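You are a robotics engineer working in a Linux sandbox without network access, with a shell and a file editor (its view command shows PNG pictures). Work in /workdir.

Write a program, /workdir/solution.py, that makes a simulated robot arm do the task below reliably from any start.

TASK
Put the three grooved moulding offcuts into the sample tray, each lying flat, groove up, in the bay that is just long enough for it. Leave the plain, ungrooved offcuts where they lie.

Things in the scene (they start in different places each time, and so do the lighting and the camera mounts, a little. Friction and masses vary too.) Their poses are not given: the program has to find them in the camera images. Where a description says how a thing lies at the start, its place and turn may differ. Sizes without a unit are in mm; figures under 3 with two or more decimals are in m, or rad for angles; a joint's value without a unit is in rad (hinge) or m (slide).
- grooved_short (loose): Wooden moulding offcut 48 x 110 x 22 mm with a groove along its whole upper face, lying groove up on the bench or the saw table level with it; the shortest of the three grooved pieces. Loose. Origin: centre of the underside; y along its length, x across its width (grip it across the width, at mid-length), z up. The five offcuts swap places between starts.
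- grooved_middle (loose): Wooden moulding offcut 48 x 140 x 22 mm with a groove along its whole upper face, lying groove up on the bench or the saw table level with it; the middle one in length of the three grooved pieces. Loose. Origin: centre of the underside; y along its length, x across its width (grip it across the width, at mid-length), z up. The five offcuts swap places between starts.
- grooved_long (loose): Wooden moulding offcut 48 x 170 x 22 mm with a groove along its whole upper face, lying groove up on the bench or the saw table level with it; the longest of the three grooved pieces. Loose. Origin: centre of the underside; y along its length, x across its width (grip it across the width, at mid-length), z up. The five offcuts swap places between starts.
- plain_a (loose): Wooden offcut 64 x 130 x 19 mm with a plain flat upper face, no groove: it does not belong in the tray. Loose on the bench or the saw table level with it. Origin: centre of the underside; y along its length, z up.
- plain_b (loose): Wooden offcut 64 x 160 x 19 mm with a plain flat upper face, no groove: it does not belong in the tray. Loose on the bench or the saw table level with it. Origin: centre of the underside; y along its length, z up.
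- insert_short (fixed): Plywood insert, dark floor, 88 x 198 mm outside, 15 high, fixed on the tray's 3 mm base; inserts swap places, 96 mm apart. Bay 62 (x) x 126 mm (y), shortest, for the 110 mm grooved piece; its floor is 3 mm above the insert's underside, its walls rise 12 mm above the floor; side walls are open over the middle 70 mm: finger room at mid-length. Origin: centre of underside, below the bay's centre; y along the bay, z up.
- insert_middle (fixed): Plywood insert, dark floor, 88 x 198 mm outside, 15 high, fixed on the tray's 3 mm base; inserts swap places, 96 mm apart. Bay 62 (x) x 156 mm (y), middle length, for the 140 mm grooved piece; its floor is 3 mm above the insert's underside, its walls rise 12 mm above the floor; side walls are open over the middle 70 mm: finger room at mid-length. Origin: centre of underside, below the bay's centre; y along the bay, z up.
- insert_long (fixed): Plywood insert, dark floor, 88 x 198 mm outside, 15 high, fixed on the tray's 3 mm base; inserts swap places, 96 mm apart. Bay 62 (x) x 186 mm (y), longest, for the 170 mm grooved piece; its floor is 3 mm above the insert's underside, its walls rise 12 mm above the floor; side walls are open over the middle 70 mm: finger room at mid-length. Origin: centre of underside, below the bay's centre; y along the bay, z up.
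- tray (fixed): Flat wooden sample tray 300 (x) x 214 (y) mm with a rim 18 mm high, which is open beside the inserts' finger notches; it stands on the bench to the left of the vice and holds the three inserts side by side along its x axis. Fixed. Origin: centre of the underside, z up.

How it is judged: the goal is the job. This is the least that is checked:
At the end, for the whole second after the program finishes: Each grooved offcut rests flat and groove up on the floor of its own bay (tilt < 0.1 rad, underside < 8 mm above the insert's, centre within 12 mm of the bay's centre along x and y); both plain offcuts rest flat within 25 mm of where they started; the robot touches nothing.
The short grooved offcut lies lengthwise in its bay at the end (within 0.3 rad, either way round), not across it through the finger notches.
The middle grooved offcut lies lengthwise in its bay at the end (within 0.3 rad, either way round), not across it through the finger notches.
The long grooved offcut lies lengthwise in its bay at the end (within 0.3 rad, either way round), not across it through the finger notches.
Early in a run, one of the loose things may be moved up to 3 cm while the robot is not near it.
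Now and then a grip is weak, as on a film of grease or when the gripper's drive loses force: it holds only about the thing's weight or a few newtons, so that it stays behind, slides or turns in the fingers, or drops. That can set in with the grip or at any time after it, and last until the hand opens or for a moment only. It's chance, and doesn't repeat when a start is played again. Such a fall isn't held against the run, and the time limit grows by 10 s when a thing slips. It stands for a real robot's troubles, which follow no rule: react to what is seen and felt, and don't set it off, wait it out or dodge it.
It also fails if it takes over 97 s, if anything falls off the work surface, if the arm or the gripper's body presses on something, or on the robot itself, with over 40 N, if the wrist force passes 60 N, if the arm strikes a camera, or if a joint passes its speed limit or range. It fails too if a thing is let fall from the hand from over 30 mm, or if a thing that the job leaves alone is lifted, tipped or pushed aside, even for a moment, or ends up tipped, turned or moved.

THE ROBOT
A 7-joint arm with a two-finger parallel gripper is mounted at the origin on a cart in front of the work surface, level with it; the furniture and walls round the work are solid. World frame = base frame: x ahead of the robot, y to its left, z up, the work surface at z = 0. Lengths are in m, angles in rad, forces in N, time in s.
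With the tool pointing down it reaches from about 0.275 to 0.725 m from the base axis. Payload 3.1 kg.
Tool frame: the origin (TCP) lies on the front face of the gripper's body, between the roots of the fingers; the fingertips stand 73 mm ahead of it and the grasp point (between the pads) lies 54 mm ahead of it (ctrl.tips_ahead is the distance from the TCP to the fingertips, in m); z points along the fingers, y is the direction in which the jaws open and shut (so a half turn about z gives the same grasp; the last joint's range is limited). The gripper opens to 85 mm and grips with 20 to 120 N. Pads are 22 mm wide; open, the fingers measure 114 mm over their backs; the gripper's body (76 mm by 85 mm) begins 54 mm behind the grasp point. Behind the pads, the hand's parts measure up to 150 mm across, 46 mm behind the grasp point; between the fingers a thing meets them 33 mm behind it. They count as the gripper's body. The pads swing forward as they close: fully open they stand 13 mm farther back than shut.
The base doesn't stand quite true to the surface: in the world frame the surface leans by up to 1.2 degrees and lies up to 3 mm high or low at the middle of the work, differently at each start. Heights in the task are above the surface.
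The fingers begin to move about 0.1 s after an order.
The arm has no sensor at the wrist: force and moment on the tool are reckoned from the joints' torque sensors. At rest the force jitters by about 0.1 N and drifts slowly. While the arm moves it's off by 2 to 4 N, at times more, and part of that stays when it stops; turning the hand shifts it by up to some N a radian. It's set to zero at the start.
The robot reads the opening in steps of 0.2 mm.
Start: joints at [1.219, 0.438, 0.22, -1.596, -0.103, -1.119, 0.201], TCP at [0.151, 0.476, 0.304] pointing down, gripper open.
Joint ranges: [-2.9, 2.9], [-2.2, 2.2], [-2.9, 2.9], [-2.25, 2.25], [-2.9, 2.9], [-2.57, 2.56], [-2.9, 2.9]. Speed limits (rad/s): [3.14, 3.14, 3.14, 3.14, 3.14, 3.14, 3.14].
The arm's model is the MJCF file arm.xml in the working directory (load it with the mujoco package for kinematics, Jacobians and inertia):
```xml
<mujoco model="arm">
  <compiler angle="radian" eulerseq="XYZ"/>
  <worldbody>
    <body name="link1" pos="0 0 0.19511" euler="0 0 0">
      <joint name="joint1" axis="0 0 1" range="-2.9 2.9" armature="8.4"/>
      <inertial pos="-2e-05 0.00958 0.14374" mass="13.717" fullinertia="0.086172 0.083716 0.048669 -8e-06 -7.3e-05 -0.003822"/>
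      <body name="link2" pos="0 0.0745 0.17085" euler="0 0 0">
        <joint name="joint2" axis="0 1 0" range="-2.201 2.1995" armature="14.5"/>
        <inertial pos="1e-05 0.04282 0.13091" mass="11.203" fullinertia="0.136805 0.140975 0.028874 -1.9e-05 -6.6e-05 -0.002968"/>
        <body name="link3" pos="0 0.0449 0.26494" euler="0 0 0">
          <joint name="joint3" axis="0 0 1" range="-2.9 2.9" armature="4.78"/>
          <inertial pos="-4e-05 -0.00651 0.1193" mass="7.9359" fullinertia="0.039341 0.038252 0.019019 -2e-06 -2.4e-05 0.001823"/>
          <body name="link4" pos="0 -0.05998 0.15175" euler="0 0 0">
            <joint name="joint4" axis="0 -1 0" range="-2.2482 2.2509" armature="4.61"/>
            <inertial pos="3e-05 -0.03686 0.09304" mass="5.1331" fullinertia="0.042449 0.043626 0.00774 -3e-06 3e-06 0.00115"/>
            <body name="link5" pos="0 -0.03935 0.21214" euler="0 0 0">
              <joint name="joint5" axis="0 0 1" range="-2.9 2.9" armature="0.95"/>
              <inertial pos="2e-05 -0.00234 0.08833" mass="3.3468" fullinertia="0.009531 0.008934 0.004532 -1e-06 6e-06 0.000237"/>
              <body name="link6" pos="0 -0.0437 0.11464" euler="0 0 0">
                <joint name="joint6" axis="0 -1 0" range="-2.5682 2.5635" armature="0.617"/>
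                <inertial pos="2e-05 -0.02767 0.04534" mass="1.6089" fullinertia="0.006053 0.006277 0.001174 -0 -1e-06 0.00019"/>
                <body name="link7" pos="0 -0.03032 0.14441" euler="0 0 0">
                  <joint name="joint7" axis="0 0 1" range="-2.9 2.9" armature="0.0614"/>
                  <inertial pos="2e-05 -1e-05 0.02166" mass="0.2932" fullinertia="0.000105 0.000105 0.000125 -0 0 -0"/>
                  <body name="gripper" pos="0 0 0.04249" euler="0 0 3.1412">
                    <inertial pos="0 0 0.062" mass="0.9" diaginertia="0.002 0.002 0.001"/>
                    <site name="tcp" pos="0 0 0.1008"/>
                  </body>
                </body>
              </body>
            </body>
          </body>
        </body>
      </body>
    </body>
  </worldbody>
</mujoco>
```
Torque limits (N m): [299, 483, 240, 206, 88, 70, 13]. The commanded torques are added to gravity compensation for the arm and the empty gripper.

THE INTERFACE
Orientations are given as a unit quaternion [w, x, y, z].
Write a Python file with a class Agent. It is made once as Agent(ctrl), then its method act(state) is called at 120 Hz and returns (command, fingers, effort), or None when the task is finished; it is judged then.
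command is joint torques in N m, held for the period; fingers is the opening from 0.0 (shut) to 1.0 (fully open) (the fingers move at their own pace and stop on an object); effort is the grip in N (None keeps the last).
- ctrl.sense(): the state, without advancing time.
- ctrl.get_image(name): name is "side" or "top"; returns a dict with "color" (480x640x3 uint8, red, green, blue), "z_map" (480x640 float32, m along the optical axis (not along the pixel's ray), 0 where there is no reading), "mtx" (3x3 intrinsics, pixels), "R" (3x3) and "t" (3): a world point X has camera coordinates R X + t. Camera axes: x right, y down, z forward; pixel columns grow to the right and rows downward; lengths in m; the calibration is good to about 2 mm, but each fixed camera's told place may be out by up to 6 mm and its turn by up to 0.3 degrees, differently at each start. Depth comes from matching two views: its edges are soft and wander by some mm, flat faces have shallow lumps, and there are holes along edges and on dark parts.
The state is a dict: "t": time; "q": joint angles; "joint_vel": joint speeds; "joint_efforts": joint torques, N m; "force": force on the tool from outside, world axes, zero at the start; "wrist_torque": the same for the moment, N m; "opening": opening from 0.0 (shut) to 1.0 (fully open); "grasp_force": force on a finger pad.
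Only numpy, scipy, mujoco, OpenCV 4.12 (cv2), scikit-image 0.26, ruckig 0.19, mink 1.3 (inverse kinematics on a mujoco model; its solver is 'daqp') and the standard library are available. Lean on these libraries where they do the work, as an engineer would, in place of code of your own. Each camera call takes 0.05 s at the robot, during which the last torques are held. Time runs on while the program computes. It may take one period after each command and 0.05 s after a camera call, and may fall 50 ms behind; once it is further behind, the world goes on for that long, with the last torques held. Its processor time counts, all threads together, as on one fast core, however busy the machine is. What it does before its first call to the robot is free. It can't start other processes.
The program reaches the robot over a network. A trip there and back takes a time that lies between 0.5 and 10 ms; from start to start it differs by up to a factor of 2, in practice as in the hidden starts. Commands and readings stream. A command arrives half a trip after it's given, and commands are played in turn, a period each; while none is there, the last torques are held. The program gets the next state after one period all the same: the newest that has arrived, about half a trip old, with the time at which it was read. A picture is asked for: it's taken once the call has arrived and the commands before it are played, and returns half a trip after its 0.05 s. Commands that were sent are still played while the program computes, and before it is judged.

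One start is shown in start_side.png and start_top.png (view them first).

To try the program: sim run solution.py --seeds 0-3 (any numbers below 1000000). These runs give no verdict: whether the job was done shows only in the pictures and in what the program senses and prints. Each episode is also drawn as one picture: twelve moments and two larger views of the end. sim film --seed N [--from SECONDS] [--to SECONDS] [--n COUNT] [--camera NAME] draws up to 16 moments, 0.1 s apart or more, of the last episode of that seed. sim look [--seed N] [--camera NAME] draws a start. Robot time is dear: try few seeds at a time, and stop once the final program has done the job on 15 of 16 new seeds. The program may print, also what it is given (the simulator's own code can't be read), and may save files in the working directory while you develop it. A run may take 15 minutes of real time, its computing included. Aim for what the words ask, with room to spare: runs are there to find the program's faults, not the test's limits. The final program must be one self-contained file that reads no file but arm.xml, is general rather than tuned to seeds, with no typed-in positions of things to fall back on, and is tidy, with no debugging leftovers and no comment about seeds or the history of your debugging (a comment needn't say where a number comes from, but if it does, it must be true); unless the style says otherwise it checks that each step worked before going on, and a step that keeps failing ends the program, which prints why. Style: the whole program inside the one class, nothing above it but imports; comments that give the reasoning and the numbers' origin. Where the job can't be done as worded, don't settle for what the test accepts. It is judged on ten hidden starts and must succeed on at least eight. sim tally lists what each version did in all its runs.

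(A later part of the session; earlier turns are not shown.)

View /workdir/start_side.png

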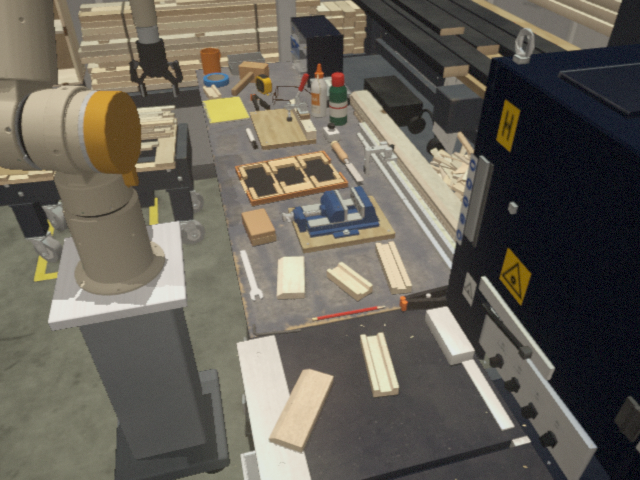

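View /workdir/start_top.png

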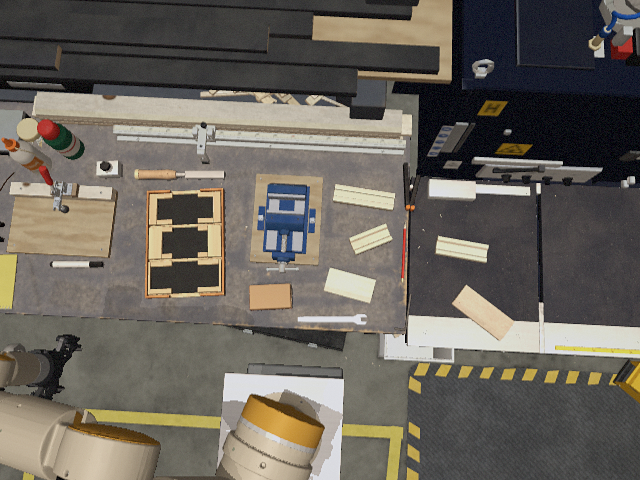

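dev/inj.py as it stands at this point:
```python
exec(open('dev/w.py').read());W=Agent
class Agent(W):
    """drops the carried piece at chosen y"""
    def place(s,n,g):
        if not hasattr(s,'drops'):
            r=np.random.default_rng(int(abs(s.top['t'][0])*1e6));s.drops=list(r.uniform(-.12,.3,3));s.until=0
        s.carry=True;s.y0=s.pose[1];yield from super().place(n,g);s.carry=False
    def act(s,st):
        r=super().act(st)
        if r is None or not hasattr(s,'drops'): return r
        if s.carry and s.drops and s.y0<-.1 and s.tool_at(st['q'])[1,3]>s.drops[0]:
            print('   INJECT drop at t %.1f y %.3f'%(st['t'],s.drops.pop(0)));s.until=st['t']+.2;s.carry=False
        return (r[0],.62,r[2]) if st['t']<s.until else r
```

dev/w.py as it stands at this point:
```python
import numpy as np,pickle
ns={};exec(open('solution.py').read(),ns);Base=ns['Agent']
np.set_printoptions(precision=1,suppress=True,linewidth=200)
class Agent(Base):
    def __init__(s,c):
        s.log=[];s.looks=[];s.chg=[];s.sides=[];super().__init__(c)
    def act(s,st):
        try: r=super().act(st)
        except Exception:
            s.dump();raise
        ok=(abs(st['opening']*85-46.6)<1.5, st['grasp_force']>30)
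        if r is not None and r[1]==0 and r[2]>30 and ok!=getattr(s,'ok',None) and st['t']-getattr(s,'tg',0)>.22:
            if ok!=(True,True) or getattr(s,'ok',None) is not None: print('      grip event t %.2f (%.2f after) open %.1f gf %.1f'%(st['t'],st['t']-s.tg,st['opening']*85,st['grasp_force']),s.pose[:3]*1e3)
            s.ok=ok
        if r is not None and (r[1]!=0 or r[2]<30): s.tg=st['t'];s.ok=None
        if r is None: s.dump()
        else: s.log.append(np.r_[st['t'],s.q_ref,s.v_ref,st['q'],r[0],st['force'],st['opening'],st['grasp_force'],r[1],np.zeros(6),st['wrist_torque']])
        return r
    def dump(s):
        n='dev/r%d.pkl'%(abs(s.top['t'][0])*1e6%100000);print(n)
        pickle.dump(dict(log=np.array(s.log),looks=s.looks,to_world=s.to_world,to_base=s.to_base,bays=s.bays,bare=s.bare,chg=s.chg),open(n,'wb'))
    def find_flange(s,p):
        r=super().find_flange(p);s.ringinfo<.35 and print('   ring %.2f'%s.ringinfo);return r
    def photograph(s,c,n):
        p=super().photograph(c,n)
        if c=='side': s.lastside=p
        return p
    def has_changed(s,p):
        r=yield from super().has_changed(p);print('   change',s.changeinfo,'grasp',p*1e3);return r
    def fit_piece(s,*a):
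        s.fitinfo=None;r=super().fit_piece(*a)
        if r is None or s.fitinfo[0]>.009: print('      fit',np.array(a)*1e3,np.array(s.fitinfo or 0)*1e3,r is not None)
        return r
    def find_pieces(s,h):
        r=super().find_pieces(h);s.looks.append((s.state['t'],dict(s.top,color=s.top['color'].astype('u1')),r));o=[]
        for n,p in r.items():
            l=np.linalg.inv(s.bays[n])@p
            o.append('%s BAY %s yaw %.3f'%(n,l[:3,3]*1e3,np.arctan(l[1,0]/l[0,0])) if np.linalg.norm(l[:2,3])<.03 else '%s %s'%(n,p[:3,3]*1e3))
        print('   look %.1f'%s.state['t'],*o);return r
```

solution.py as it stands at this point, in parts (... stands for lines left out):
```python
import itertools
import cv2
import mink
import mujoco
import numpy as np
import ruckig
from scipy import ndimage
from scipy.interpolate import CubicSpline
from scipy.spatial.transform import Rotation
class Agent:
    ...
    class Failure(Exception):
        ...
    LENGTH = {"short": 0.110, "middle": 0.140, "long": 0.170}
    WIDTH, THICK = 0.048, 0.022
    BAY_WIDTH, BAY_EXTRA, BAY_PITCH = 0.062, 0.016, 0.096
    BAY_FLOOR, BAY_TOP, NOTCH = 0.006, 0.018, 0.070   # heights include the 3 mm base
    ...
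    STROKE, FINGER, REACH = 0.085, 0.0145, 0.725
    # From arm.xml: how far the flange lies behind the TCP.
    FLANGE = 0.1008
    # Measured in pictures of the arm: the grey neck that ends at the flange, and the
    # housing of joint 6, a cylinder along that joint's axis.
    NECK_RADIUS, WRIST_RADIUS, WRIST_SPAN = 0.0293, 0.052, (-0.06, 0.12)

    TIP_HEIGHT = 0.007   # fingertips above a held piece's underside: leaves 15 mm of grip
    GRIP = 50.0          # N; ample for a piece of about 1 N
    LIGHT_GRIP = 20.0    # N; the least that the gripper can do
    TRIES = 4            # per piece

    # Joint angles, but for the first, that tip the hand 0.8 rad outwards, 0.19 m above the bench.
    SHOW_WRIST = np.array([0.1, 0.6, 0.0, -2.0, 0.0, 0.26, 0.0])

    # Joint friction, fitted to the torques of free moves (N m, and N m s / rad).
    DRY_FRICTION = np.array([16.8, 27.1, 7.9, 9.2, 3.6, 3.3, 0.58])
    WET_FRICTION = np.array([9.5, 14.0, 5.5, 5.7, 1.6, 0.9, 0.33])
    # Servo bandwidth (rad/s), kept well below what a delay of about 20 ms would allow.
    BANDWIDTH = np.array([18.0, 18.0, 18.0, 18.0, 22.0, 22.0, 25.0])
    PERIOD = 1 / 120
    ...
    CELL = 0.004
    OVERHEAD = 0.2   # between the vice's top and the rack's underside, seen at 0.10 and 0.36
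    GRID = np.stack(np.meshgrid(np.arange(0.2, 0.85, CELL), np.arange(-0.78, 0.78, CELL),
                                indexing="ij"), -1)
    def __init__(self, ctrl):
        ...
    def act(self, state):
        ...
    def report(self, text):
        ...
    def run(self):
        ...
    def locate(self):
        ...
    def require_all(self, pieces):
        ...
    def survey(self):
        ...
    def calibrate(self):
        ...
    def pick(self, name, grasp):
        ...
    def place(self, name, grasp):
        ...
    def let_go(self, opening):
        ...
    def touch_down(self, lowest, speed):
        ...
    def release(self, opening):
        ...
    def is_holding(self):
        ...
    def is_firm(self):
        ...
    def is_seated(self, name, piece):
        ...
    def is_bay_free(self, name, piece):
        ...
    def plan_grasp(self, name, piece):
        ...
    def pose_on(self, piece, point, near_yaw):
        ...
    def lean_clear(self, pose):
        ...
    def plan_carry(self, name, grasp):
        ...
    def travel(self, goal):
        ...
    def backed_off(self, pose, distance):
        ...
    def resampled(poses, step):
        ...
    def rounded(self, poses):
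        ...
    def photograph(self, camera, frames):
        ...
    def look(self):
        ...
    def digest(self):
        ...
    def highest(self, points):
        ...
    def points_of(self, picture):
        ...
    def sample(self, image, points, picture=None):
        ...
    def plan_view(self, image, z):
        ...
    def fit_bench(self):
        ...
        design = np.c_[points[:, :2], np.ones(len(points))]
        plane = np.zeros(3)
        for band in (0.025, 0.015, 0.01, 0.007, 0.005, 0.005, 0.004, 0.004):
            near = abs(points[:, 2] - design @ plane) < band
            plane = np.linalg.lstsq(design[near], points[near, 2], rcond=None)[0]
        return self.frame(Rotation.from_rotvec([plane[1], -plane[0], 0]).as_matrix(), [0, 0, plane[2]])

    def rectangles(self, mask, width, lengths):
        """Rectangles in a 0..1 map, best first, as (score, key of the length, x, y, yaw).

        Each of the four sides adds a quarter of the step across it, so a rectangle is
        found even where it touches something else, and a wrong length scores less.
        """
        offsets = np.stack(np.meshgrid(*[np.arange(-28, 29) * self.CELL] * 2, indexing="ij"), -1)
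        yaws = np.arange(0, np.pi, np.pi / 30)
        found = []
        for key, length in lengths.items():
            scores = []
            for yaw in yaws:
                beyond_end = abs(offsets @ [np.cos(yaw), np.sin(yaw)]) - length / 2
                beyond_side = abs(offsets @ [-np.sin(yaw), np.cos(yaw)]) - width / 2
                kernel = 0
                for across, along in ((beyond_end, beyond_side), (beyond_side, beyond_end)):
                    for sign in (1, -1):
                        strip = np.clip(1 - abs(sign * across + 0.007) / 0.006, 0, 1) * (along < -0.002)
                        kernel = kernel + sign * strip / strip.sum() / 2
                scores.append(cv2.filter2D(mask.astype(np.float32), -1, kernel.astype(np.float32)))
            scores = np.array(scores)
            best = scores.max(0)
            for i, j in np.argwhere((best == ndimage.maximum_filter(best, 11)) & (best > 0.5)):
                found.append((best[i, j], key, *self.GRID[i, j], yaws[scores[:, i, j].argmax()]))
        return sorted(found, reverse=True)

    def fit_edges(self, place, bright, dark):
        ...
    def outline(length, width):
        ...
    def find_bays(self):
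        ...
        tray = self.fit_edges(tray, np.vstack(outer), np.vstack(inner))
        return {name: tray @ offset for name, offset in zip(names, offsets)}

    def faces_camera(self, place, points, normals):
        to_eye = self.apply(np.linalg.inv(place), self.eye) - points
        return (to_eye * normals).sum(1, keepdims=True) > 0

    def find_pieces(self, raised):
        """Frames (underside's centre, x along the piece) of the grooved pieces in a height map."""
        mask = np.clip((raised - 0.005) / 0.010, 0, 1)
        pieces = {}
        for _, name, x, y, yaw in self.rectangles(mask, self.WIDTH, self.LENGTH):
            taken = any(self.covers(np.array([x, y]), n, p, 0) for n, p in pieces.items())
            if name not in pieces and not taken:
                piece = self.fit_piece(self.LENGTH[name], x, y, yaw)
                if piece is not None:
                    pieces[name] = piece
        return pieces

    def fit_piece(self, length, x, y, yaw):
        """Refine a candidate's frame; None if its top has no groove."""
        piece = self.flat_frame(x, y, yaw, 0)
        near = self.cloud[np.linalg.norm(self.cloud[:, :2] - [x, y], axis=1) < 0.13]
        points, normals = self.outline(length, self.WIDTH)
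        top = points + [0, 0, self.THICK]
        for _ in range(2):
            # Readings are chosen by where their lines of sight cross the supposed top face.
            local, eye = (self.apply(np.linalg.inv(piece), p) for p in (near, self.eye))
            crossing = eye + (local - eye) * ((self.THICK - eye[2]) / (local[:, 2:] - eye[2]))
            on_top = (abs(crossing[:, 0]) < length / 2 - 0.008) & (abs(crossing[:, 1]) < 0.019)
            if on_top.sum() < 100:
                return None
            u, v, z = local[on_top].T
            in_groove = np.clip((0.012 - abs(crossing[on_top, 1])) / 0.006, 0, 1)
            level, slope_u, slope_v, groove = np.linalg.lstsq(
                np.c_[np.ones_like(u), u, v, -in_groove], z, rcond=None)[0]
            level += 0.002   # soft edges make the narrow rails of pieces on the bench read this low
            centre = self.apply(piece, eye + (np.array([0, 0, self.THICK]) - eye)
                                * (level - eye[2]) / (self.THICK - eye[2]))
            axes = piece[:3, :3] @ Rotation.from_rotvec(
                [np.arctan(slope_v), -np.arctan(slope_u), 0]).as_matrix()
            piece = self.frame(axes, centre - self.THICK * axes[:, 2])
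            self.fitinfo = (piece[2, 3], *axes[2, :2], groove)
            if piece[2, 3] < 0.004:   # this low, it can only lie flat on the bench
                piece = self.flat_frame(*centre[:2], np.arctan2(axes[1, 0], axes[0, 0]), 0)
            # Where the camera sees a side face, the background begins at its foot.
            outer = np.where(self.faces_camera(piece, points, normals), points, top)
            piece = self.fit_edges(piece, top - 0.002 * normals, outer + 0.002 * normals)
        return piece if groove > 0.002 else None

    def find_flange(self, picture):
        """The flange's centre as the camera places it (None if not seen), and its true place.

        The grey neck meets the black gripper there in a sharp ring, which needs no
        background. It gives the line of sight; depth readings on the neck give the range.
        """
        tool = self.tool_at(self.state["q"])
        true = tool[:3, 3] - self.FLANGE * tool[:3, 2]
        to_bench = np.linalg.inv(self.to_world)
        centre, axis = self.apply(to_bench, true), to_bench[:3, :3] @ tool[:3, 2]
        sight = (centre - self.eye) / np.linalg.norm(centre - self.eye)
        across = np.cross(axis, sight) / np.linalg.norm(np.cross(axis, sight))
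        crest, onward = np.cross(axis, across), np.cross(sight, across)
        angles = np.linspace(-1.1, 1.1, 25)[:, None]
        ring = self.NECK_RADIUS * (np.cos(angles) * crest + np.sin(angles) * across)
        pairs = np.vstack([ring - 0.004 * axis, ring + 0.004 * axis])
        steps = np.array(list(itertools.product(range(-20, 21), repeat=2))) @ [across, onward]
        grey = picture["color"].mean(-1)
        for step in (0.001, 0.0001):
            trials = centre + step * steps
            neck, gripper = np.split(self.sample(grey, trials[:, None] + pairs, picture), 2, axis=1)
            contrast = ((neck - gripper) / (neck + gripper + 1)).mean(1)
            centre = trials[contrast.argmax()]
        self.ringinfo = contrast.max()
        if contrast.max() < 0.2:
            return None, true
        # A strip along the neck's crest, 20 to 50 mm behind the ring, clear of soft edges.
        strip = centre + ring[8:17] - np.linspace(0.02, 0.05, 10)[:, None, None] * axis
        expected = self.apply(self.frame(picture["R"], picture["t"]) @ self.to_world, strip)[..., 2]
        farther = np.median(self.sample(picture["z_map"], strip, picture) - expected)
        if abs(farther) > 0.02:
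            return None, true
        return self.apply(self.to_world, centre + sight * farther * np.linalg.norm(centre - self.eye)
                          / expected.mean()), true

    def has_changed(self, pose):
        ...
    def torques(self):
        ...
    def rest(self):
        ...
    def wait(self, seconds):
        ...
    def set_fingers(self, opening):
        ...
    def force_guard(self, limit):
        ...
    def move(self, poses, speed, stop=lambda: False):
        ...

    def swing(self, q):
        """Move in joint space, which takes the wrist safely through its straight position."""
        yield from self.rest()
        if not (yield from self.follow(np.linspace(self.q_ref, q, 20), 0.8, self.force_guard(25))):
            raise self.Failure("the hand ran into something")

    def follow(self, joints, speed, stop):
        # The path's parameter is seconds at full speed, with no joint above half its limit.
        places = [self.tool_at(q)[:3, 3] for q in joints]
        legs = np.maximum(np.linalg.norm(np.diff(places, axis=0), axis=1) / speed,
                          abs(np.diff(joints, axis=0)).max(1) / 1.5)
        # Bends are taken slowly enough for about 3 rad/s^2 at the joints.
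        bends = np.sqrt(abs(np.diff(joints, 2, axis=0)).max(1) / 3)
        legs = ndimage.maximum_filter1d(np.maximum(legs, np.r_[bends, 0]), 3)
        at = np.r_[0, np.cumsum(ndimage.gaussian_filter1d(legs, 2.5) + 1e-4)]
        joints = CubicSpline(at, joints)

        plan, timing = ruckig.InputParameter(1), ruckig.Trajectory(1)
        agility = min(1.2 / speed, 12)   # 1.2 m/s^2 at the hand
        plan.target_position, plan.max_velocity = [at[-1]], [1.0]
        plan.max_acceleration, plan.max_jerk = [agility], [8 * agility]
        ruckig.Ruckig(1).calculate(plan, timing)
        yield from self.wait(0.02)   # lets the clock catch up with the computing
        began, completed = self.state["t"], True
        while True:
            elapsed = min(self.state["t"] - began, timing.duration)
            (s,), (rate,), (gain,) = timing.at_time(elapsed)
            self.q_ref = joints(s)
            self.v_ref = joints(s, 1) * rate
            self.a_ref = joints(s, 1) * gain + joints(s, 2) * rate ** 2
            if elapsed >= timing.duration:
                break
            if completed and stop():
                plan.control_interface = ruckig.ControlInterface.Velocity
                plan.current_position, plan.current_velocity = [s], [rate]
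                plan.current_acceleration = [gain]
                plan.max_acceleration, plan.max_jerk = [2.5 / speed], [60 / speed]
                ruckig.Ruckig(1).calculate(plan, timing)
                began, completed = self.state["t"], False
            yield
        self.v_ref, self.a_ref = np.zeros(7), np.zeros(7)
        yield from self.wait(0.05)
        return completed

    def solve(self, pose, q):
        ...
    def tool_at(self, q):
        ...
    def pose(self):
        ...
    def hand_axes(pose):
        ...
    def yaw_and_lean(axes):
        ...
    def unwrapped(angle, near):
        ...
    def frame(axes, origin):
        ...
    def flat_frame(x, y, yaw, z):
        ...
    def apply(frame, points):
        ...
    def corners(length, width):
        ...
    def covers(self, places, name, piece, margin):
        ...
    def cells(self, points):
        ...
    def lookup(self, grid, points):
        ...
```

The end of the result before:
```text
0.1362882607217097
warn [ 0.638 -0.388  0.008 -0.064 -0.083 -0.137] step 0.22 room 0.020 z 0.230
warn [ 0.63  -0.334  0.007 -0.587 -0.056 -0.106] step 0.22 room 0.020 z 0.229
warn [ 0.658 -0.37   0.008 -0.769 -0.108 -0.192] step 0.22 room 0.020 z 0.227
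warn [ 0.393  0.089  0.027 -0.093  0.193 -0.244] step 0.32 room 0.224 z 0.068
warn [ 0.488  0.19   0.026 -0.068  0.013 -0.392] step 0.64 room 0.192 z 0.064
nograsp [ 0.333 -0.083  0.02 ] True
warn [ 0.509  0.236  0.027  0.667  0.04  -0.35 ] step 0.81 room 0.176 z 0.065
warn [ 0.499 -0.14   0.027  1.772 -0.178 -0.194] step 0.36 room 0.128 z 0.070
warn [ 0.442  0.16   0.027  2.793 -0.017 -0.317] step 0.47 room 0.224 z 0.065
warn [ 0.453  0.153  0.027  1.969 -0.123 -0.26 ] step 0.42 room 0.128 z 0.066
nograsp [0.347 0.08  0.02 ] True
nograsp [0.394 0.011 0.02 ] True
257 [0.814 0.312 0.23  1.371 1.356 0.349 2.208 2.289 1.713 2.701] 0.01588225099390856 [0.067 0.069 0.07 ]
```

```bash
cd /workdir; python3 - <<'E'
import re
s=open('solution.py').read()
s=re.sub(r'.*self\.(fitinfo|ringinfo|changeinfo) = .*\n','',s)
s=s.replace("0.8 rad outwards, 0.19 m above the bench","0.8 rad outwards, 0.18 m above the bench")
s=s.replace("GRIP = 50.0          # N; ample for a piece of about 1 N","GRIP = 50.0          # N; ample for a piece of wood that weighs about 1 N")
s=s.replace('''    def rectangles(self, mask, width, lengths):
''','''    def rectangles(self, mask, width, lengths):
''').replace('''        Each of the four sides adds a quarter of the step across it, so a rectangle is
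        found even where it touches something else, and a wrong length scores less.
''','''        Each of the four sides adds a quarter of the step across it, so a rectangle is
        found even where it touches something else, and a wrong length scores less.
        The step is taken 7 mm to either side, which is as soft as the depth's edges are.
''').replace("        return piece if groove > 0.002 else None","        return piece if groove > 0.002 else None   # grooves read 3 to 6 mm deep")
s=s.replace("        if contrast.max() < 0.2:\n","        if contrast.max() < 0.2:   # the ring gives 0.3 to 0.45\n")
s=s.replace('''    def follow(self, joints, speed, stop):
''','''    def follow(self, joints, speed, stop):
        """Run along a joint path with ruckig's jerk-limited timing; False if stopped early."""
''').replace("with no joint above half its limit.","with the joints at half their limit or less.")
open('solution.py','w').write(s)
w=open('dev/w.py').read()
w=w[:w.index("    def find_flange")]+w[w.index("    def find_pieces"):]
open('dev/w.py','w').write(w)
E
cat solution.py; awk 'length>110' solution.py; sim run dev/inj.py --seeds 7,10 | grep -v "grip event"
```

```text
import itertools

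import cv2
import mink
import mujoco
import numpy as np
import ruckig
from scipy import ndimage
from scipy.interpolate import CubicSpline
from scipy.spatial.transform import Rotation


class Agent:
    """Puts the three grooved offcuts into their bays.

    The top camera is first calibrated against the robot's own wrist. Then one loop
    runs: stand clear, look, and move a piece that is not yet seated in its bay. A piece
    that slipped, fell or was moved is simply found again by the next look.

    Places are given in the bench frame: the world frame leaned and lifted so that z = 0
    is the surface that the top camera sees. A hand pose is the vector (x, y, z, yaw,
    lean_x, lean_y): the place of the shut fingertips, the heading of a held piece's
    length, and the rotation vector that tips the hand away from straight down.
    The steps are generators that yield once per control period.
    """

    class Failure(Exception):
        """A step that cannot be made to work; it ends the program."""

    # The things, from the task's description (m).
    LENGTH = {"short": 0.110, "middle": 0.140, "long": 0.170}
    WIDTH, THICK = 0.048, 0.022
    BAY_WIDTH, BAY_EXTRA, BAY_PITCH = 0.062, 0.016, 0.096
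    BAY_FLOOR, BAY_TOP, NOTCH = 0.006, 0.018, 0.070   # heights include the 3 mm base

    # The hand, from the task's description: stroke, (114 - 85) / 2 for a finger, and reach.
    STROKE, FINGER, REACH = 0.085, 0.0145, 0.725
    # From arm.xml: how far the flange lies behind the TCP.
    FLANGE = 0.1008
    # Measured in pictures of the arm: the grey neck that ends at the flange, and the
    # housing of joint 6, a cylinder along that joint's axis.
    NECK_RADIUS, WRIST_RADIUS, WRIST_SPAN = 0.0293, 0.052, (-0.06, 0.12)

    TIP_HEIGHT = 0.007   # fingertips above a held piece's underside: leaves 15 mm of grip
    GRIP = 50.0          # N; ample for a piece of wood that weighs about 1 N
    LIGHT_GRIP = 20.0    # N; the least that the gripper can do
    TRIES = 4            # per piece

    # Joint angles, but for the first, that tip the hand 0.8 rad outwards, 0.18 m above the bench.
    SHOW_WRIST = np.array([0.1, 0.6, 0.0, -2.0, 0.0, 0.26, 0.0])

    # Joint friction, fitted to the torques of free moves (N m, and N m s / rad).
    DRY_FRICTION = np.array([16.8, 27.1, 7.9, 9.2, 3.6, 3.3, 0.58])
    WET_FRICTION = np.array([9.5, 14.0, 5.5, 5.7, 1.6, 0.9, 0.33])
    # Servo bandwidth (rad/s), kept well below what a delay of about 20 ms would allow.
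    BANDWIDTH = np.array([18.0, 18.0, 18.0, 18.0, 22.0, 22.0, 25.0])
    PERIOD = 1 / 120

    # The maps cover what the arm can reach in front of it, and a margin.
    CELL = 0.004
    OVERHEAD = 0.2   # between the vice's top and the rack's underside, seen at 0.10 and 0.36
    GRID = np.stack(np.meshgrid(np.arange(0.2, 0.85, CELL), np.arange(-0.78, 0.78, CELL),
                                indexing="ij"), -1)

    def __init__(self, ctrl):
        self.ctrl = ctrl
        self.model = mujoco.MjModel.from_xml_path("arm.xml")
        self.model.opt.gravity[:] = 0   # the robot compensates gravity itself
        self.data = mujoco.MjData(self.model)
        self.arm = mink.Configuration(self.model)
        self.tool_task = mink.FrameTask("tcp", "site", 1.0, 0.4)
        # The spare degree of freedom keeps joint 3 near zero, which is elbow up.
        self.elbow_task = mink.PostureTask(self.model, [0, 0, 0.02, 0, 0, 0, 0])
        self.elbow_task.set_target(np.zeros(7))
        self.limits = [mink.ConfigurationLimit(self.model, min_distance_from_limits=0.04)]

        self.state = ctrl.sense()
        self.q_ref = self.state["q"].copy()
        self.v_ref, self.a_ref, self.integral = np.zeros(7), np.zeros(7), np.zeros(7)
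        self.resting = False
        self.opening, self.effort = self.STROKE, self.LIGHT_GRIP
        self.job = self.run()

    def act(self, state):
        self.state = state
        try:
            next(self.job)
        except StopIteration:
            return None
        except self.Failure as why:
            print(f"Stopped at {state['t']:.1f} s: {why}")
            return None
        return self.torques(), self.opening / self.STROKE, self.effort

    def report(self, text):
        print(f"{self.state['t']:5.1f} s  {text}")

    # ------------------------------------------------------------------ the job

    def run(self):
        yield from self.survey()
        home = self.pose   # at the start the arm hides neither pieces nor tray
        yield from self.calibrate()
        tries = dict.fromkeys(self.LENGTH, 0)
        while True:
            pieces = yield from self.locate()
            to_do = [n for n in pieces if not self.is_seated(n, pieces[n])]
            if not to_do:
                break
            grasps = {n: self.plan_grasp(n, pieces[n]) for n in to_do
                      if tries[n] < self.TRIES and self.is_bay_free(n, pieces[n])}
            grasps = {n: grasp for n, grasp in grasps.items() if grasp}
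            if not grasps:
                raise self.Failure(f"no tries, reach, finger room or free bay left for: {', '.join(to_do)}")
            # A piece that slipped goes first, as it may lie in the others' way. Otherwise
            # it is the one with most finger room: taking it may free a neighbour.
            name = max(grasps, key=lambda n: (tries[n], grasps[n]["room"]))
            grasp = grasps[name]
            tries[name] += 1
            self.opening = grasp["opening"]
            yield from self.travel(self.backed_off(grasp["pose"], 0.05))
            # Things are disturbed only once and early, so one check for each piece is enough.
            if tries[name] == 1 and (yield from self.has_changed(grasp["pose"])):
                self.report(f"something by the {name} piece has moved; looking again")
            elif (yield from self.pick(name, grasp)):
                yield from self.place(name, grasp)
            yield from self.travel(home)
        self.require_all(pieces)
        self.report("all three pieces are seen seated in their bays")

    def locate(self):
        """Look for the grooved pieces, up to three times if one is missing."""
        for _ in range(3):
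            yield from self.look()
            pieces = self.find_pieces(self.height - self.bare)
            if len(pieces) == len(self.LENGTH):
                break
        return pieces

    def require_all(self, pieces):
        missing = [name for name in self.LENGTH if name not in pieces]
        if missing:
            raise self.Failure(f"not seen lying groove up anywhere: {', '.join(missing)}")

    def survey(self):
        """Learn the bench's plane, the bays, the fixed scene and the obstacles."""
        self.to_world = np.eye(4)
        yield from self.look()
        self.to_world = self.fit_bench()
        self.to_base = self.to_world.copy()
        self.digest()
        self.bays = self.find_bays()
        self.bare = 0
        pieces = yield from self.locate()
        self.require_all(pieces)

        # With the scene's own heights known, a piece can be found wherever it comes to lie.
        self.bare = self.height.copy()
        for name, piece in pieces.items():
            self.bare[self.covers(self.GRID, name, piece, 0.008)] = 0

        # The timber rack and the saw reach up to the wrist. They stand beyond x = 0.4,
        # which keeps the arm itself out of this map; the opening removes stray readings.
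        tall = (self.highest(self.cloud) > self.OVERHEAD) & (self.GRID[..., 0] > 0.4)
        tall = ndimage.binary_opening(tall, iterations=2)
        self.wrist_room = ndimage.distance_transform_edt(~tall) * self.CELL
        bench = ndimage.binary_closing(self.tops > -0.03, iterations=4)
        self.edge_room = ndimage.distance_transform_edt(bench) * self.CELL
        # The empty hand cruises 50 mm above the highest thing in reach, stray readings aside.
        in_reach = (np.linalg.norm(self.GRID, axis=-1) < self.REACH) & (self.edge_room > 0.02)
        self.cruise = np.sort(self.tops[in_reach])[-50] + 0.05

    def calibrate(self):
        """Find the camera's error (up to 14 mm here, twice the play in a bay).

        The wrist is shown to the camera on both sides of the work, with the hand tipped
        outwards so that the forearm does not hide it. The small rigid motion that carries
        the seen places onto the true ones is then solved for.
        """
        eye, start = self.apply(self.to_world, self.eye), self.q_ref
        rows, errors = [], []
        for side in (-1, 1):
            for azimuth in side * np.array([0.6, 0.45, 0.75]):
                yield from self.swing(self.SHOW_WRIST + [azimuth, 0, 0, 0, 0, 0, 0])
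                yield from self.wait(0.15)
                yield from self.rest()
                picture = self.photograph("top", 3)
                seen, true = self.find_flange(picture)
                if seen is not None:
                    break
            else:
                raise self.Failure("the wrist cannot be found in the top camera's picture")
            rows.append(np.c_[np.eye(3), np.cross(np.eye(3), seen - eye).T])
            errors.append(true - seen)
        # Priors of about half the stated bounds (6 mm, 0.3 degrees) against a reading good
        # to 1 mm settle the turn about the line through both places, which is not seen.
        prior = np.diag(0.001 / np.repeat([0.003, 0.0026], 3))
        shift, turn = np.split(np.linalg.lstsq(np.vstack(rows + [prior]),
                                               np.r_[np.ravel(errors), np.zeros(6)], rcond=None)[0], 2)
        turn = Rotation.from_rotvec(turn).as_matrix()
        self.to_base = self.frame(turn, eye + shift - turn @ eye) @ self.to_world
        yield from self.swing(start)
        self.report(f"camera error at the wrist (mm): {np.round(np.array(errors) * 1000, 1).tolist()}")

    def pick(self, name, grasp):
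        """From above a piece, grip it and lift it; returns whether it is firmly in the hand."""
        for _ in range(3):
            if not (yield from self.move([grasp["pose"]], speed=0.05, stop=self.force_guard(10))):
                self.report(f"the fingers met something beside the {name} piece")
                break
            # The pads swing forward as they close and would drive the piece into the
            # bench, so they arrive with the least force and tighten afterwards.
            self.effort = self.LIGHT_GRIP
            yield from self.set_fingers(0)
            self.effort = self.GRIP
            yield from self.wait(0.25)
            if self.is_firm():
                yield from self.move([self.pose + [0, 0, 0.035, 0, 0, 0]], speed=0.15,
                                     stop=lambda: not self.is_firm())
                if self.is_firm():
                    return True
            if not self.is_holding():
                self.report(f"the {name} piece is not in the hand")
                break
            # Still between the fingers: it goes back to where it lay, for a new grip.
            self.report(f"the grip on the {name} piece is weak; putting it back")
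            yield from self.touch_down(grasp["pose"][2], speed=0.03)
            yield from self.set_fingers(grasp["opening"])
        yield from self.let_go(grasp["opening"])
        return False

    def place(self, name, grasp):
        """Carry the held piece to its bay and set it down by touch."""
        floor = grasp["target"][2]
        opening = self.WIDTH + 0.016   # leaves 25 mm between a finger and the next bay's piece
        knocked = self.force_guard(20)
        yield from self.rest()
        if not (yield from self.move(self.plan_carry(name, grasp), speed=0.4,
                                     stop=lambda: not self.is_holding() or knocked())):
            self.report(f"the {name} piece slipped or met something on the way")
            yield from self.let_go(opening)
            return
        yield from self.touch_down(floor + 0.018, speed=0.04)
        # The last 18 mm, where the 12 mm walls are, go slowly and with a light grip:
        # a piece that has turned in the fingers is then pressed level by the floor.
        self.effort = self.LIGHT_GRIP
        touched = yield from self.touch_down(floor - 0.006, speed=0.015)
        if touched and self.is_holding():
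            self.report(f"{name} piece set down {1000 * (self.pose[2] - floor):+.1f} mm from its bay's floor")
        else:
            self.report(f"the {name} piece slipped over its bay")
        yield from self.release(opening)

    def let_go(self, opening):
        """Give up a grip. Whatever is still between the fingers is first set down."""
        if self.opening == 0:
            yield from self.set_fingers(0)
            if self.state["opening"] * self.STROKE > 0.01:
                yield from self.touch_down(0.003, speed=0.03)
            else:
                opening = 0   # shut, the fingers cannot knock the fallen piece as they rise
        yield from self.release(opening)

    def touch_down(self, lowest, speed):
        """Lower the hand until it feels support, or to a height; returns whether it felt any."""
        goal = self.pose
        if goal[2] < lowest + 0.0005:
            return False
        goal[2] = lowest
        # Support pushes upwards: a piece coming unhooked from under something is not support.
        # 8 N is twice what the force estimate errs by in motion.
        support = max(self.state["force"][2], 0) + 8
        return not (yield from self.move([goal], speed=speed, stop=lambda: self.state["force"][2] > support))

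    def release(self, opening):
        yield from self.set_fingers(opening)
        yield from self.move([self.backed_off(self.pose, 0.04)], speed=0.2)

    def is_holding(self):
        return abs(self.state["opening"] * self.STROKE - self.WIDTH) < 0.006

    def is_firm(self):
        return self.is_holding() and self.state["grasp_force"] > 0.5 * self.GRIP

    def is_seated(self, name, piece):
        """Whether the piece lies flat inside its bay's walls (3 mm allowed for the camera).

        One that rests on a wall has its centre at least 6 mm too high.
        """
        local = np.linalg.inv(self.bays[name]) @ piece
        corners = self.apply(local, self.corners(self.LENGTH[name], self.WIDTH))
        half_bay = np.array([self.LENGTH[name] + self.BAY_EXTRA, self.BAY_WIDTH]) / 2
        return bool((abs(corners[:, :2]) < half_bay + 0.003).all() and local[2, 3] < 0.004)

    def is_bay_free(self, name, piece):
        """Whether nothing but the piece itself lies where it is to go (to within 3 cm^2)."""
        needed = self.covers(self.GRID, name, self.bays[name], 0) & ~self.covers(self.GRID, name, piece, 0.012)
        return ((self.height - self.bare)[needed] > 0.01).sum() * self.CELL ** 2 < 3e-4

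    # ------------------------------------------------------------------ planning

    def plan_grasp(self, name, piece):
        """Where and how wide to grip, and the hand's pose in the bay; None if there is no way."""
< truncated lines 304-642 >
...f sight; depth readings on the neck give the range.
        """
        tool = self.tool_at(self.state["q"])
        true = tool[:3, 3] - self.FLANGE * tool[:3, 2]
        to_bench = np.linalg.inv(self.to_world)
        centre, axis = self.apply(to_bench, true), to_bench[:3, :3] @ tool[:3, 2]
        sight = (centre - self.eye) / np.linalg.norm(centre - self.eye)
        across = np.cross(axis, sight) / np.linalg.norm(np.cross(axis, sight))
        crest, onward = np.cross(axis, across), np.cross(sight, across)
        angles = np.linspace(-1.1, 1.1, 25)[:, None]
        ring = self.NECK_RADIUS * (np.cos(angles) * crest + np.sin(angles) * across)
        pairs = np.vstack([ring - 0.004 * axis, ring + 0.004 * axis])
        steps = np.array(list(itertools.product(range(-20, 21), repeat=2))) @ [across, onward]
        grey = picture["color"].mean(-1)
        for step in (0.001, 0.0001):
            trials = centre + step * steps
            neck, gripper = np.split(self.sample(grey, trials[:, None] + pairs, picture), 2, axis=1)
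            contrast = ((neck - gripper) / (neck + gripper + 1)).mean(1)
            centre = trials[contrast.argmax()]
        if contrast.max() < 0.2:   # the ring gives 0.3 to 0.45
            return None, true
        # A strip along the neck's crest, 20 to 50 mm behind the ring, clear of soft edges.
        strip = centre + ring[8:17] - np.linspace(0.02, 0.05, 10)[:, None, None] * axis
        expected = self.apply(self.frame(picture["R"], picture["t"]) @ self.to_world, strip)[..., 2]
        farther = np.median(self.sample(picture["z_map"], strip, picture) - expected)
        if abs(farther) > 0.02:
            return None, true
        return self.apply(self.to_world, centre + sight * farther * np.linalg.norm(centre - self.eye)
                          / expected.mean()), true

    def has_changed(self, pose):
        """Whether anything near a grasp has moved since the last look.

        The arm now hides the place from the top camera, so the side camera's depths are
        compared, leaving out the hand and what lies behind it. A piece moved by 20 mm
        changes some 200 pixels or more; with nothing moved, hardly any change.
        """
        yield from self.rest()
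        now = self.photograph("side", 1)
        away = now["R"][2, :2] / np.linalg.norm(now["R"][2, :2])
        changed = abs(now["z_map"] - self.side["z_map"]) > 0.012
        for picture in (self.side, now):
            offset, valid = self.points_of(picture) - pose[:3], picture["z_map"] > 0
            hand = ndimage.maximum_filter(valid & (offset[..., 2] > 0.035), 11)
            changed &= (valid & ~hand & (np.linalg.norm(offset[..., :2], axis=-1) < 0.1)
                        & (offset[..., :2] @ away < 0.03))
        return ndimage.binary_opening(changed, np.ones((2, 2))).sum() > 50

    # ------------------------------------------------------------------ moving

    def torques(self):
        """Computed-torque PID with friction feed-forward."""
        if self.resting:
            self.resting = False
            return np.zeros(7)
        error = self.q_ref - self.state["q"]
        self.integral = np.clip(self.integral + error * self.PERIOD, -0.003, 0.003)
        w = self.BANDWIDTH
        self.data.qpos[:], self.data.qvel[:] = self.state["q"], self.v_ref
        self.data.qacc[:] = (self.a_ref + w ** 2 * error + 0.2 * w ** 3 * self.integral
                             + 1.5 * w * (self.v_ref - self.state["joint_vel"]))
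        mujoco.mj_inverse(self.model, self.data)
        # Only 85 % of the dry friction is made up, so that it cannot drive a joint by itself.
        friction = (0.85 * self.DRY_FRICTION * np.tanh((self.v_ref + 8 * error) / 0.008)
                    + self.WET_FRICTION * self.v_ref)
        return self.data.qfrc_inverse + friction

    def rest(self):
        """Send zero torque before a picture or a long computation: the last torques are
        held meanwhile, and with none, the joints' friction keeps the arm still."""
        self.resting = True
        yield

    def wait(self, seconds):
        end = self.state["t"] + seconds
        while self.state["t"] < end:
            yield

    def set_fingers(self, opening):
        """Order an opening and wait until the fingers have stood still for 0.15 s."""
        self.opening = opening
        yield from self.wait(0.2)   # they begin to move 0.1 s after the order
        for _ in range(12):
            before = self.state["opening"]
            yield from self.wait(0.15)
            if abs(self.state["opening"] - before) * self.STROKE < 0.0005:
                break

    def force_guard(self, limit):
        """A test for a change of force. Limits must lie well above the 2 to 4 N that the
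        estimate errs by in motion."""
        before = self.state["force"].copy()
        return lambda: np.linalg.norm(self.state["force"] - before) > limit

    def move(self, poses, speed, stop=lambda: False):
        """Follow straight lines through the poses. If stop() comes true, brake and return False."""
        yield from self.rest()
        poses = self.resampled([self.pose, *poses], 0.02)
        joints = [self.q_ref]
        for pose in poses[1:]:
            joints.append(self.solve(pose, joints[-1]))
            if joints[-1] is None:
                raise self.Failure(f"the hand cannot reach {np.round(pose, 3).tolist()}")
        return (yield from self.follow(joints, speed, stop))

    def swing(self, q):
        """Move in joint space, which takes the wrist safely through its straight position."""
        yield from self.rest()
        if not (yield from self.follow(np.linspace(self.q_ref, q, 20), 0.8, self.force_guard(25))):
            raise self.Failure("the hand ran into something")

    def follow(self, joints, speed, stop):
        """Run along a joint path with ruckig's jerk-limited timing; False if stopped early."""
        # The path's parameter is seconds at full speed, with the joints at half their limit or less.
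        places = [self.tool_at(q)[:3, 3] for q in joints]
        legs = np.maximum(np.linalg.norm(np.diff(places, axis=0), axis=1) / speed,
                          abs(np.diff(joints, axis=0)).max(1) / 1.5)
        # Bends are taken slowly enough for about 3 rad/s^2 at the joints.
        bends = np.sqrt(abs(np.diff(joints, 2, axis=0)).max(1) / 3)
        legs = ndimage.maximum_filter1d(np.maximum(legs, np.r_[bends, 0]), 3)
        at = np.r_[0, np.cumsum(ndimage.gaussian_filter1d(legs, 2.5) + 1e-4)]
        joints = CubicSpline(at, joints)

        plan, timing = ruckig.InputParameter(1), ruckig.Trajectory(1)
        agility = min(1.2 / speed, 12)   # 1.2 m/s^2 at the hand
        plan.target_position, plan.max_velocity = [at[-1]], [1.0]
        plan.max_acceleration, plan.max_jerk = [agility], [8 * agility]
        ruckig.Ruckig(1).calculate(plan, timing)
        yield from self.wait(0.02)   # lets the clock catch up with the computing
        began, completed = self.state["t"], True
        while True:
            elapsed = min(self.state["t"] - began, timing.duration)
            (s,), (rate,), (gain,) = timing.at_time(elapsed)
            self.q_ref = joints(s)
            self.v_ref = joints(s, 1) * rate
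            self.a_ref = joints(s, 1) * gain + joints(s, 2) * rate ** 2
            if elapsed >= timing.duration:
                break
            if completed and stop():
                plan.control_interface = ruckig.ControlInterface.Velocity
                plan.current_position, plan.current_velocity = [s], [rate]
                plan.current_acceleration = [gain]
                plan.max_acceleration, plan.max_jerk = [2.5 / speed], [60 / speed]
                ruckig.Ruckig(1).calculate(plan, timing)
                began, completed = self.state["t"], False
            yield
        self.v_ref, self.a_ref = np.zeros(7), np.zeros(7)
        yield from self.wait(0.05)
        return completed

    def solve(self, pose, q):
        """Joint angles for a hand pose, starting from q; None if it is out of reach."""
        axes = self.hand_axes(pose)
        tool = self.to_base @ self.frame(axes, pose[:3] - self.ctrl.tips_ahead * axes[:, 2])
        self.tool_task.set_target(mink.SE3.from_matrix(tool))
        self.arm.update(q)
        for _ in range(40):
            step = mink.solve_ik(self.arm, [self.tool_task, self.elbow_task], 1.0, "daqp",
                                 damping=1e-4, limits=self.limits)
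            self.arm.integrate_inplace(step, 0.3 / max(abs(step).max(), 0.3))
            if abs(step).max() < 1e-4:
                break
        return self.arm.q if np.linalg.norm(self.tool_task.compute_error(self.arm)) < 0.003 else None

    def tool_at(self, q):
        self.arm.update(q)
        return self.arm.get_transform_frame_to_world("tcp", "site").as_matrix()

    @property
    def pose(self):
        """The commanded hand pose. Its yaw follows joints 1 and 7 beyond a half turn."""
        tool = np.linalg.inv(self.to_base) @ self.tool_at(self.q_ref)
        pose = np.r_[tool[:3, 3] + self.ctrl.tips_ahead * tool[:3, 2],
                     self.yaw_and_lean(tool[:3, :3] * [1, -1, -1])]
        pose[3] = self.unwrapped(pose[3], self.q_ref[0] - self.q_ref[6])
        return pose

    # ------------------------------------------------------------------ geometry

    @staticmethod
    def hand_axes(pose):
        upright = Rotation.from_rotvec([pose[4], pose[5], 0]) * Rotation.from_rotvec([0, 0, pose[3]])
        return upright.as_matrix() * [1, -1, -1]

    @staticmethod
    def yaw_and_lean(axes):
        """The last three numbers of the pose whose hand points against these axes' z."""
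        lean = Rotation.align_vectors(axes[:, 2], [0, 0, 1])[0]
        heading = lean.inv().apply(axes[:, 0])
        return np.r_[np.arctan2(heading[1], heading[0]), lean.as_rotvec()[:2]]

    @staticmethod
    def unwrapped(angle, near):
        return near + (angle - near + np.pi) % (2 * np.pi) - np.pi

    @staticmethod
    def frame(axes, origin):
        matrix = np.eye(4)
        matrix[:3, :3], matrix[:3, 3] = axes, origin
        return matrix

    @staticmethod
    def flat_frame(x, y, yaw, z):
        c, s = np.cos(yaw), np.sin(yaw)
        return np.array([[c, -s, 0, x], [s, c, 0, y], [0, 0, 1, z], [0, 0, 0, 1]])

    @staticmethod
    def apply(frame, points):
        return points @ frame[:3, :3].T + frame[:3, 3]

    @staticmethod
    def corners(length, width):
        return np.array([[u * length / 2, v * width / 2, 0] for u in (1, -1) for v in (1, -1)])

    def covers(self, places, name, piece, margin):
        """Which (x, y) places lie under a piece or within a margin of it."""
        local = (places - piece[:2, 3]) @ piece[:2, :2]
        return (abs(local) < np.array([self.LENGTH[name], self.WIDTH]) / 2 + margin).all(-1)

    def cells(self, points):
        index = np.rint((points[..., :2] - self.GRID[0, 0]) / self.CELL).astype(int)
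        index = np.clip(index, 0, np.array(self.GRID.shape[:2]) - 1)
        return index[..., 0], index[..., 1]

    def lookup(self, grid, points):
        return grid[self.cells(points)]
        needed = self.covers(self.GRID, name, self.bays[name], 0) & ~self.covers(self.GRID, name, piece, 0.012)
seed 7: ran (78.13 s, 3.55 s of it while the program computed)
  peaks (forces smoothed over 0.04 s; joint_speed as a share of its limit): {'wrist_N': 36.86, 'joint_speed': 0.48}
  printed:
       look 0.7 long [ 563.4 -424.7    0. ] short [ 391.3 -170.6    0. ] middle [ 635.9 -178.     0. ]
      7.7 s  camera error at the wrist (mm): [[-3.1, -0.2, 1.7], [-1.5, -1.0, 0.1]]
       look 7.7 short [ 391.1 -170.6    0. ] long [ 586. -416.    0.] middle [ 635.8 -177.9    0. ]
       INJECT drop at t 15.0 y 0.009
     15.6 s  the short piece slipped or met something on the way
       look 18.6 long [ 586.4 -415.9    0. ] middle [ 635.7 -178.1    0. ] short [419.8 104.9   0. ]
     26.5 s  short piece set down +16.6 mm from its bay's floor
       look 29.4 short BAY [7.9 0.7 0.5] yaw 0.014 long [ 586.3 -415.8    0. ] middle [ 635.7 -177.8    0. ]
       INJECT drop at t 38.4 y 0.033
     39.1 s  the long piece slipped or met something on the way
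       look 41.9 short BAY [7.7 0.4 0.5] yaw 0.012 middle [ 635.9 -177.8    0. ] long [365.7 144.1  26.2]
     50.8 s  long piece set down -0.2 mm from its bay's floor
       look 53.5 long BAY [-0.4 -0.7 -1.2] yaw 0.001 short BAY [7.4 0.7 0.3] yaw 0.007 middle [ 635.9 -178.1    0. ]
       INJECT drop at t 61.9 y 0.229
     62.4 s  the middle piece slipped or met something on the way
       look 65.2 long BAY [-0.6 -0.4 -0.6] yaw 0.001 short BAY [7.8 0.8 0.7] yaw 0.014 middle [462.2 303.2  15.9]
     73.4 s  middle piece set down -1.0 mm from its bay's floor
       look 76.2 middle BAY [-0.4 -0.2 -0.5] yaw -0.004 long BAY [-0.5 -0.2 -1.1] yaw 0.002 short BAY [7.7 0.9 0.3] yaw 0.009
     76.2 s  all three pieces are seen seated in their bays
    dev/r98485.pkl
seed 10: ran (84.43 s, 3.74 s of it while the program computed)
  peaks (forces smoothed over 0.04 s; joint_speed as a share of its limit): {'wrist_N': 42.81, 'joint_speed': 0.48}
  printed:
       look 0.8 long [ 444.3 -457.     0. ] short [ 663.9 -191.3    0. ] middle [ 572.1 -421.9    0. ]
      7.9 s  camera error at the wrist (mm): [[-0.2, -2.2, 3.2], [-1.1, -2.7, 0.2]]
       look 7.9 long [ 430.5 -447.2    0. ] short [ 664.  -191.5    0. ] middle [ 572.  -421.9    0. ]
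       INJECT drop at t 16.5 y -0.014
     17.2 s  the long piece slipped or met something on the way
       look 20.9 short [ 664.2 -191.3    0. ] long [354.4  85.9  36.8] middle [ 572.2 -421.9    0. ]
     25.3 s  the grip on the long piece is weak; putting it back
     31.5 s  long piece set down +0.9 mm from its bay's floor
       look 34.2 long BAY [-0.5  0.4  0. ] yaw -0.003 short [ 664.  -191.4    0. ] middle [ 572.  -421.9    0. ]
       INJECT drop at t 42.0 y 0.058
     42.6 s  the short piece slipped or met something on the way
       look 45.5 long BAY [-0.1  0.3 -0.3] yaw -0.006 middle [ 572.3 -422.1    0. ] short [367.5 149.2  19.6]
     54.9 s  short piece set down -1.5 mm from its bay's floor
       look 57.7 long BAY [-0.3  0.5  0.1] yaw -0.006 short BAY [ 2.  -0.2 -2. ] yaw 0.005 middle [ 572.2 -421.9    0. ]
       INJECT drop at t 67.0 y 0.091
     67.7 s  the middle piece slipped or met something on the way
       look 70.6 middle [427.7 161.6   9.9] long BAY [-0.3  0.5  0.1] yaw -0.006 short BAY [ 3.5 -1.3 -6. ] yaw 0.004
     79.3 s  middle piece set down -0.7 mm from its bay's floor
       look 82.3 middle BAY [-1.3 -0.2  1. ] yaw 0.004 short BAY [ 2.4 -0.6 -2. ] yaw 0.005 long BAY [-0.2  0.2 -0.1] yaw -0.006
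     82.3 s  all three pieces are seen seated in their bays
    dev/r88471.pkl
seed 7 drawn, picture: /workdir/pics/film_25_7.png
seed 10 drawn, picture: /workdir/pics/film_25_10.png
2 run
```

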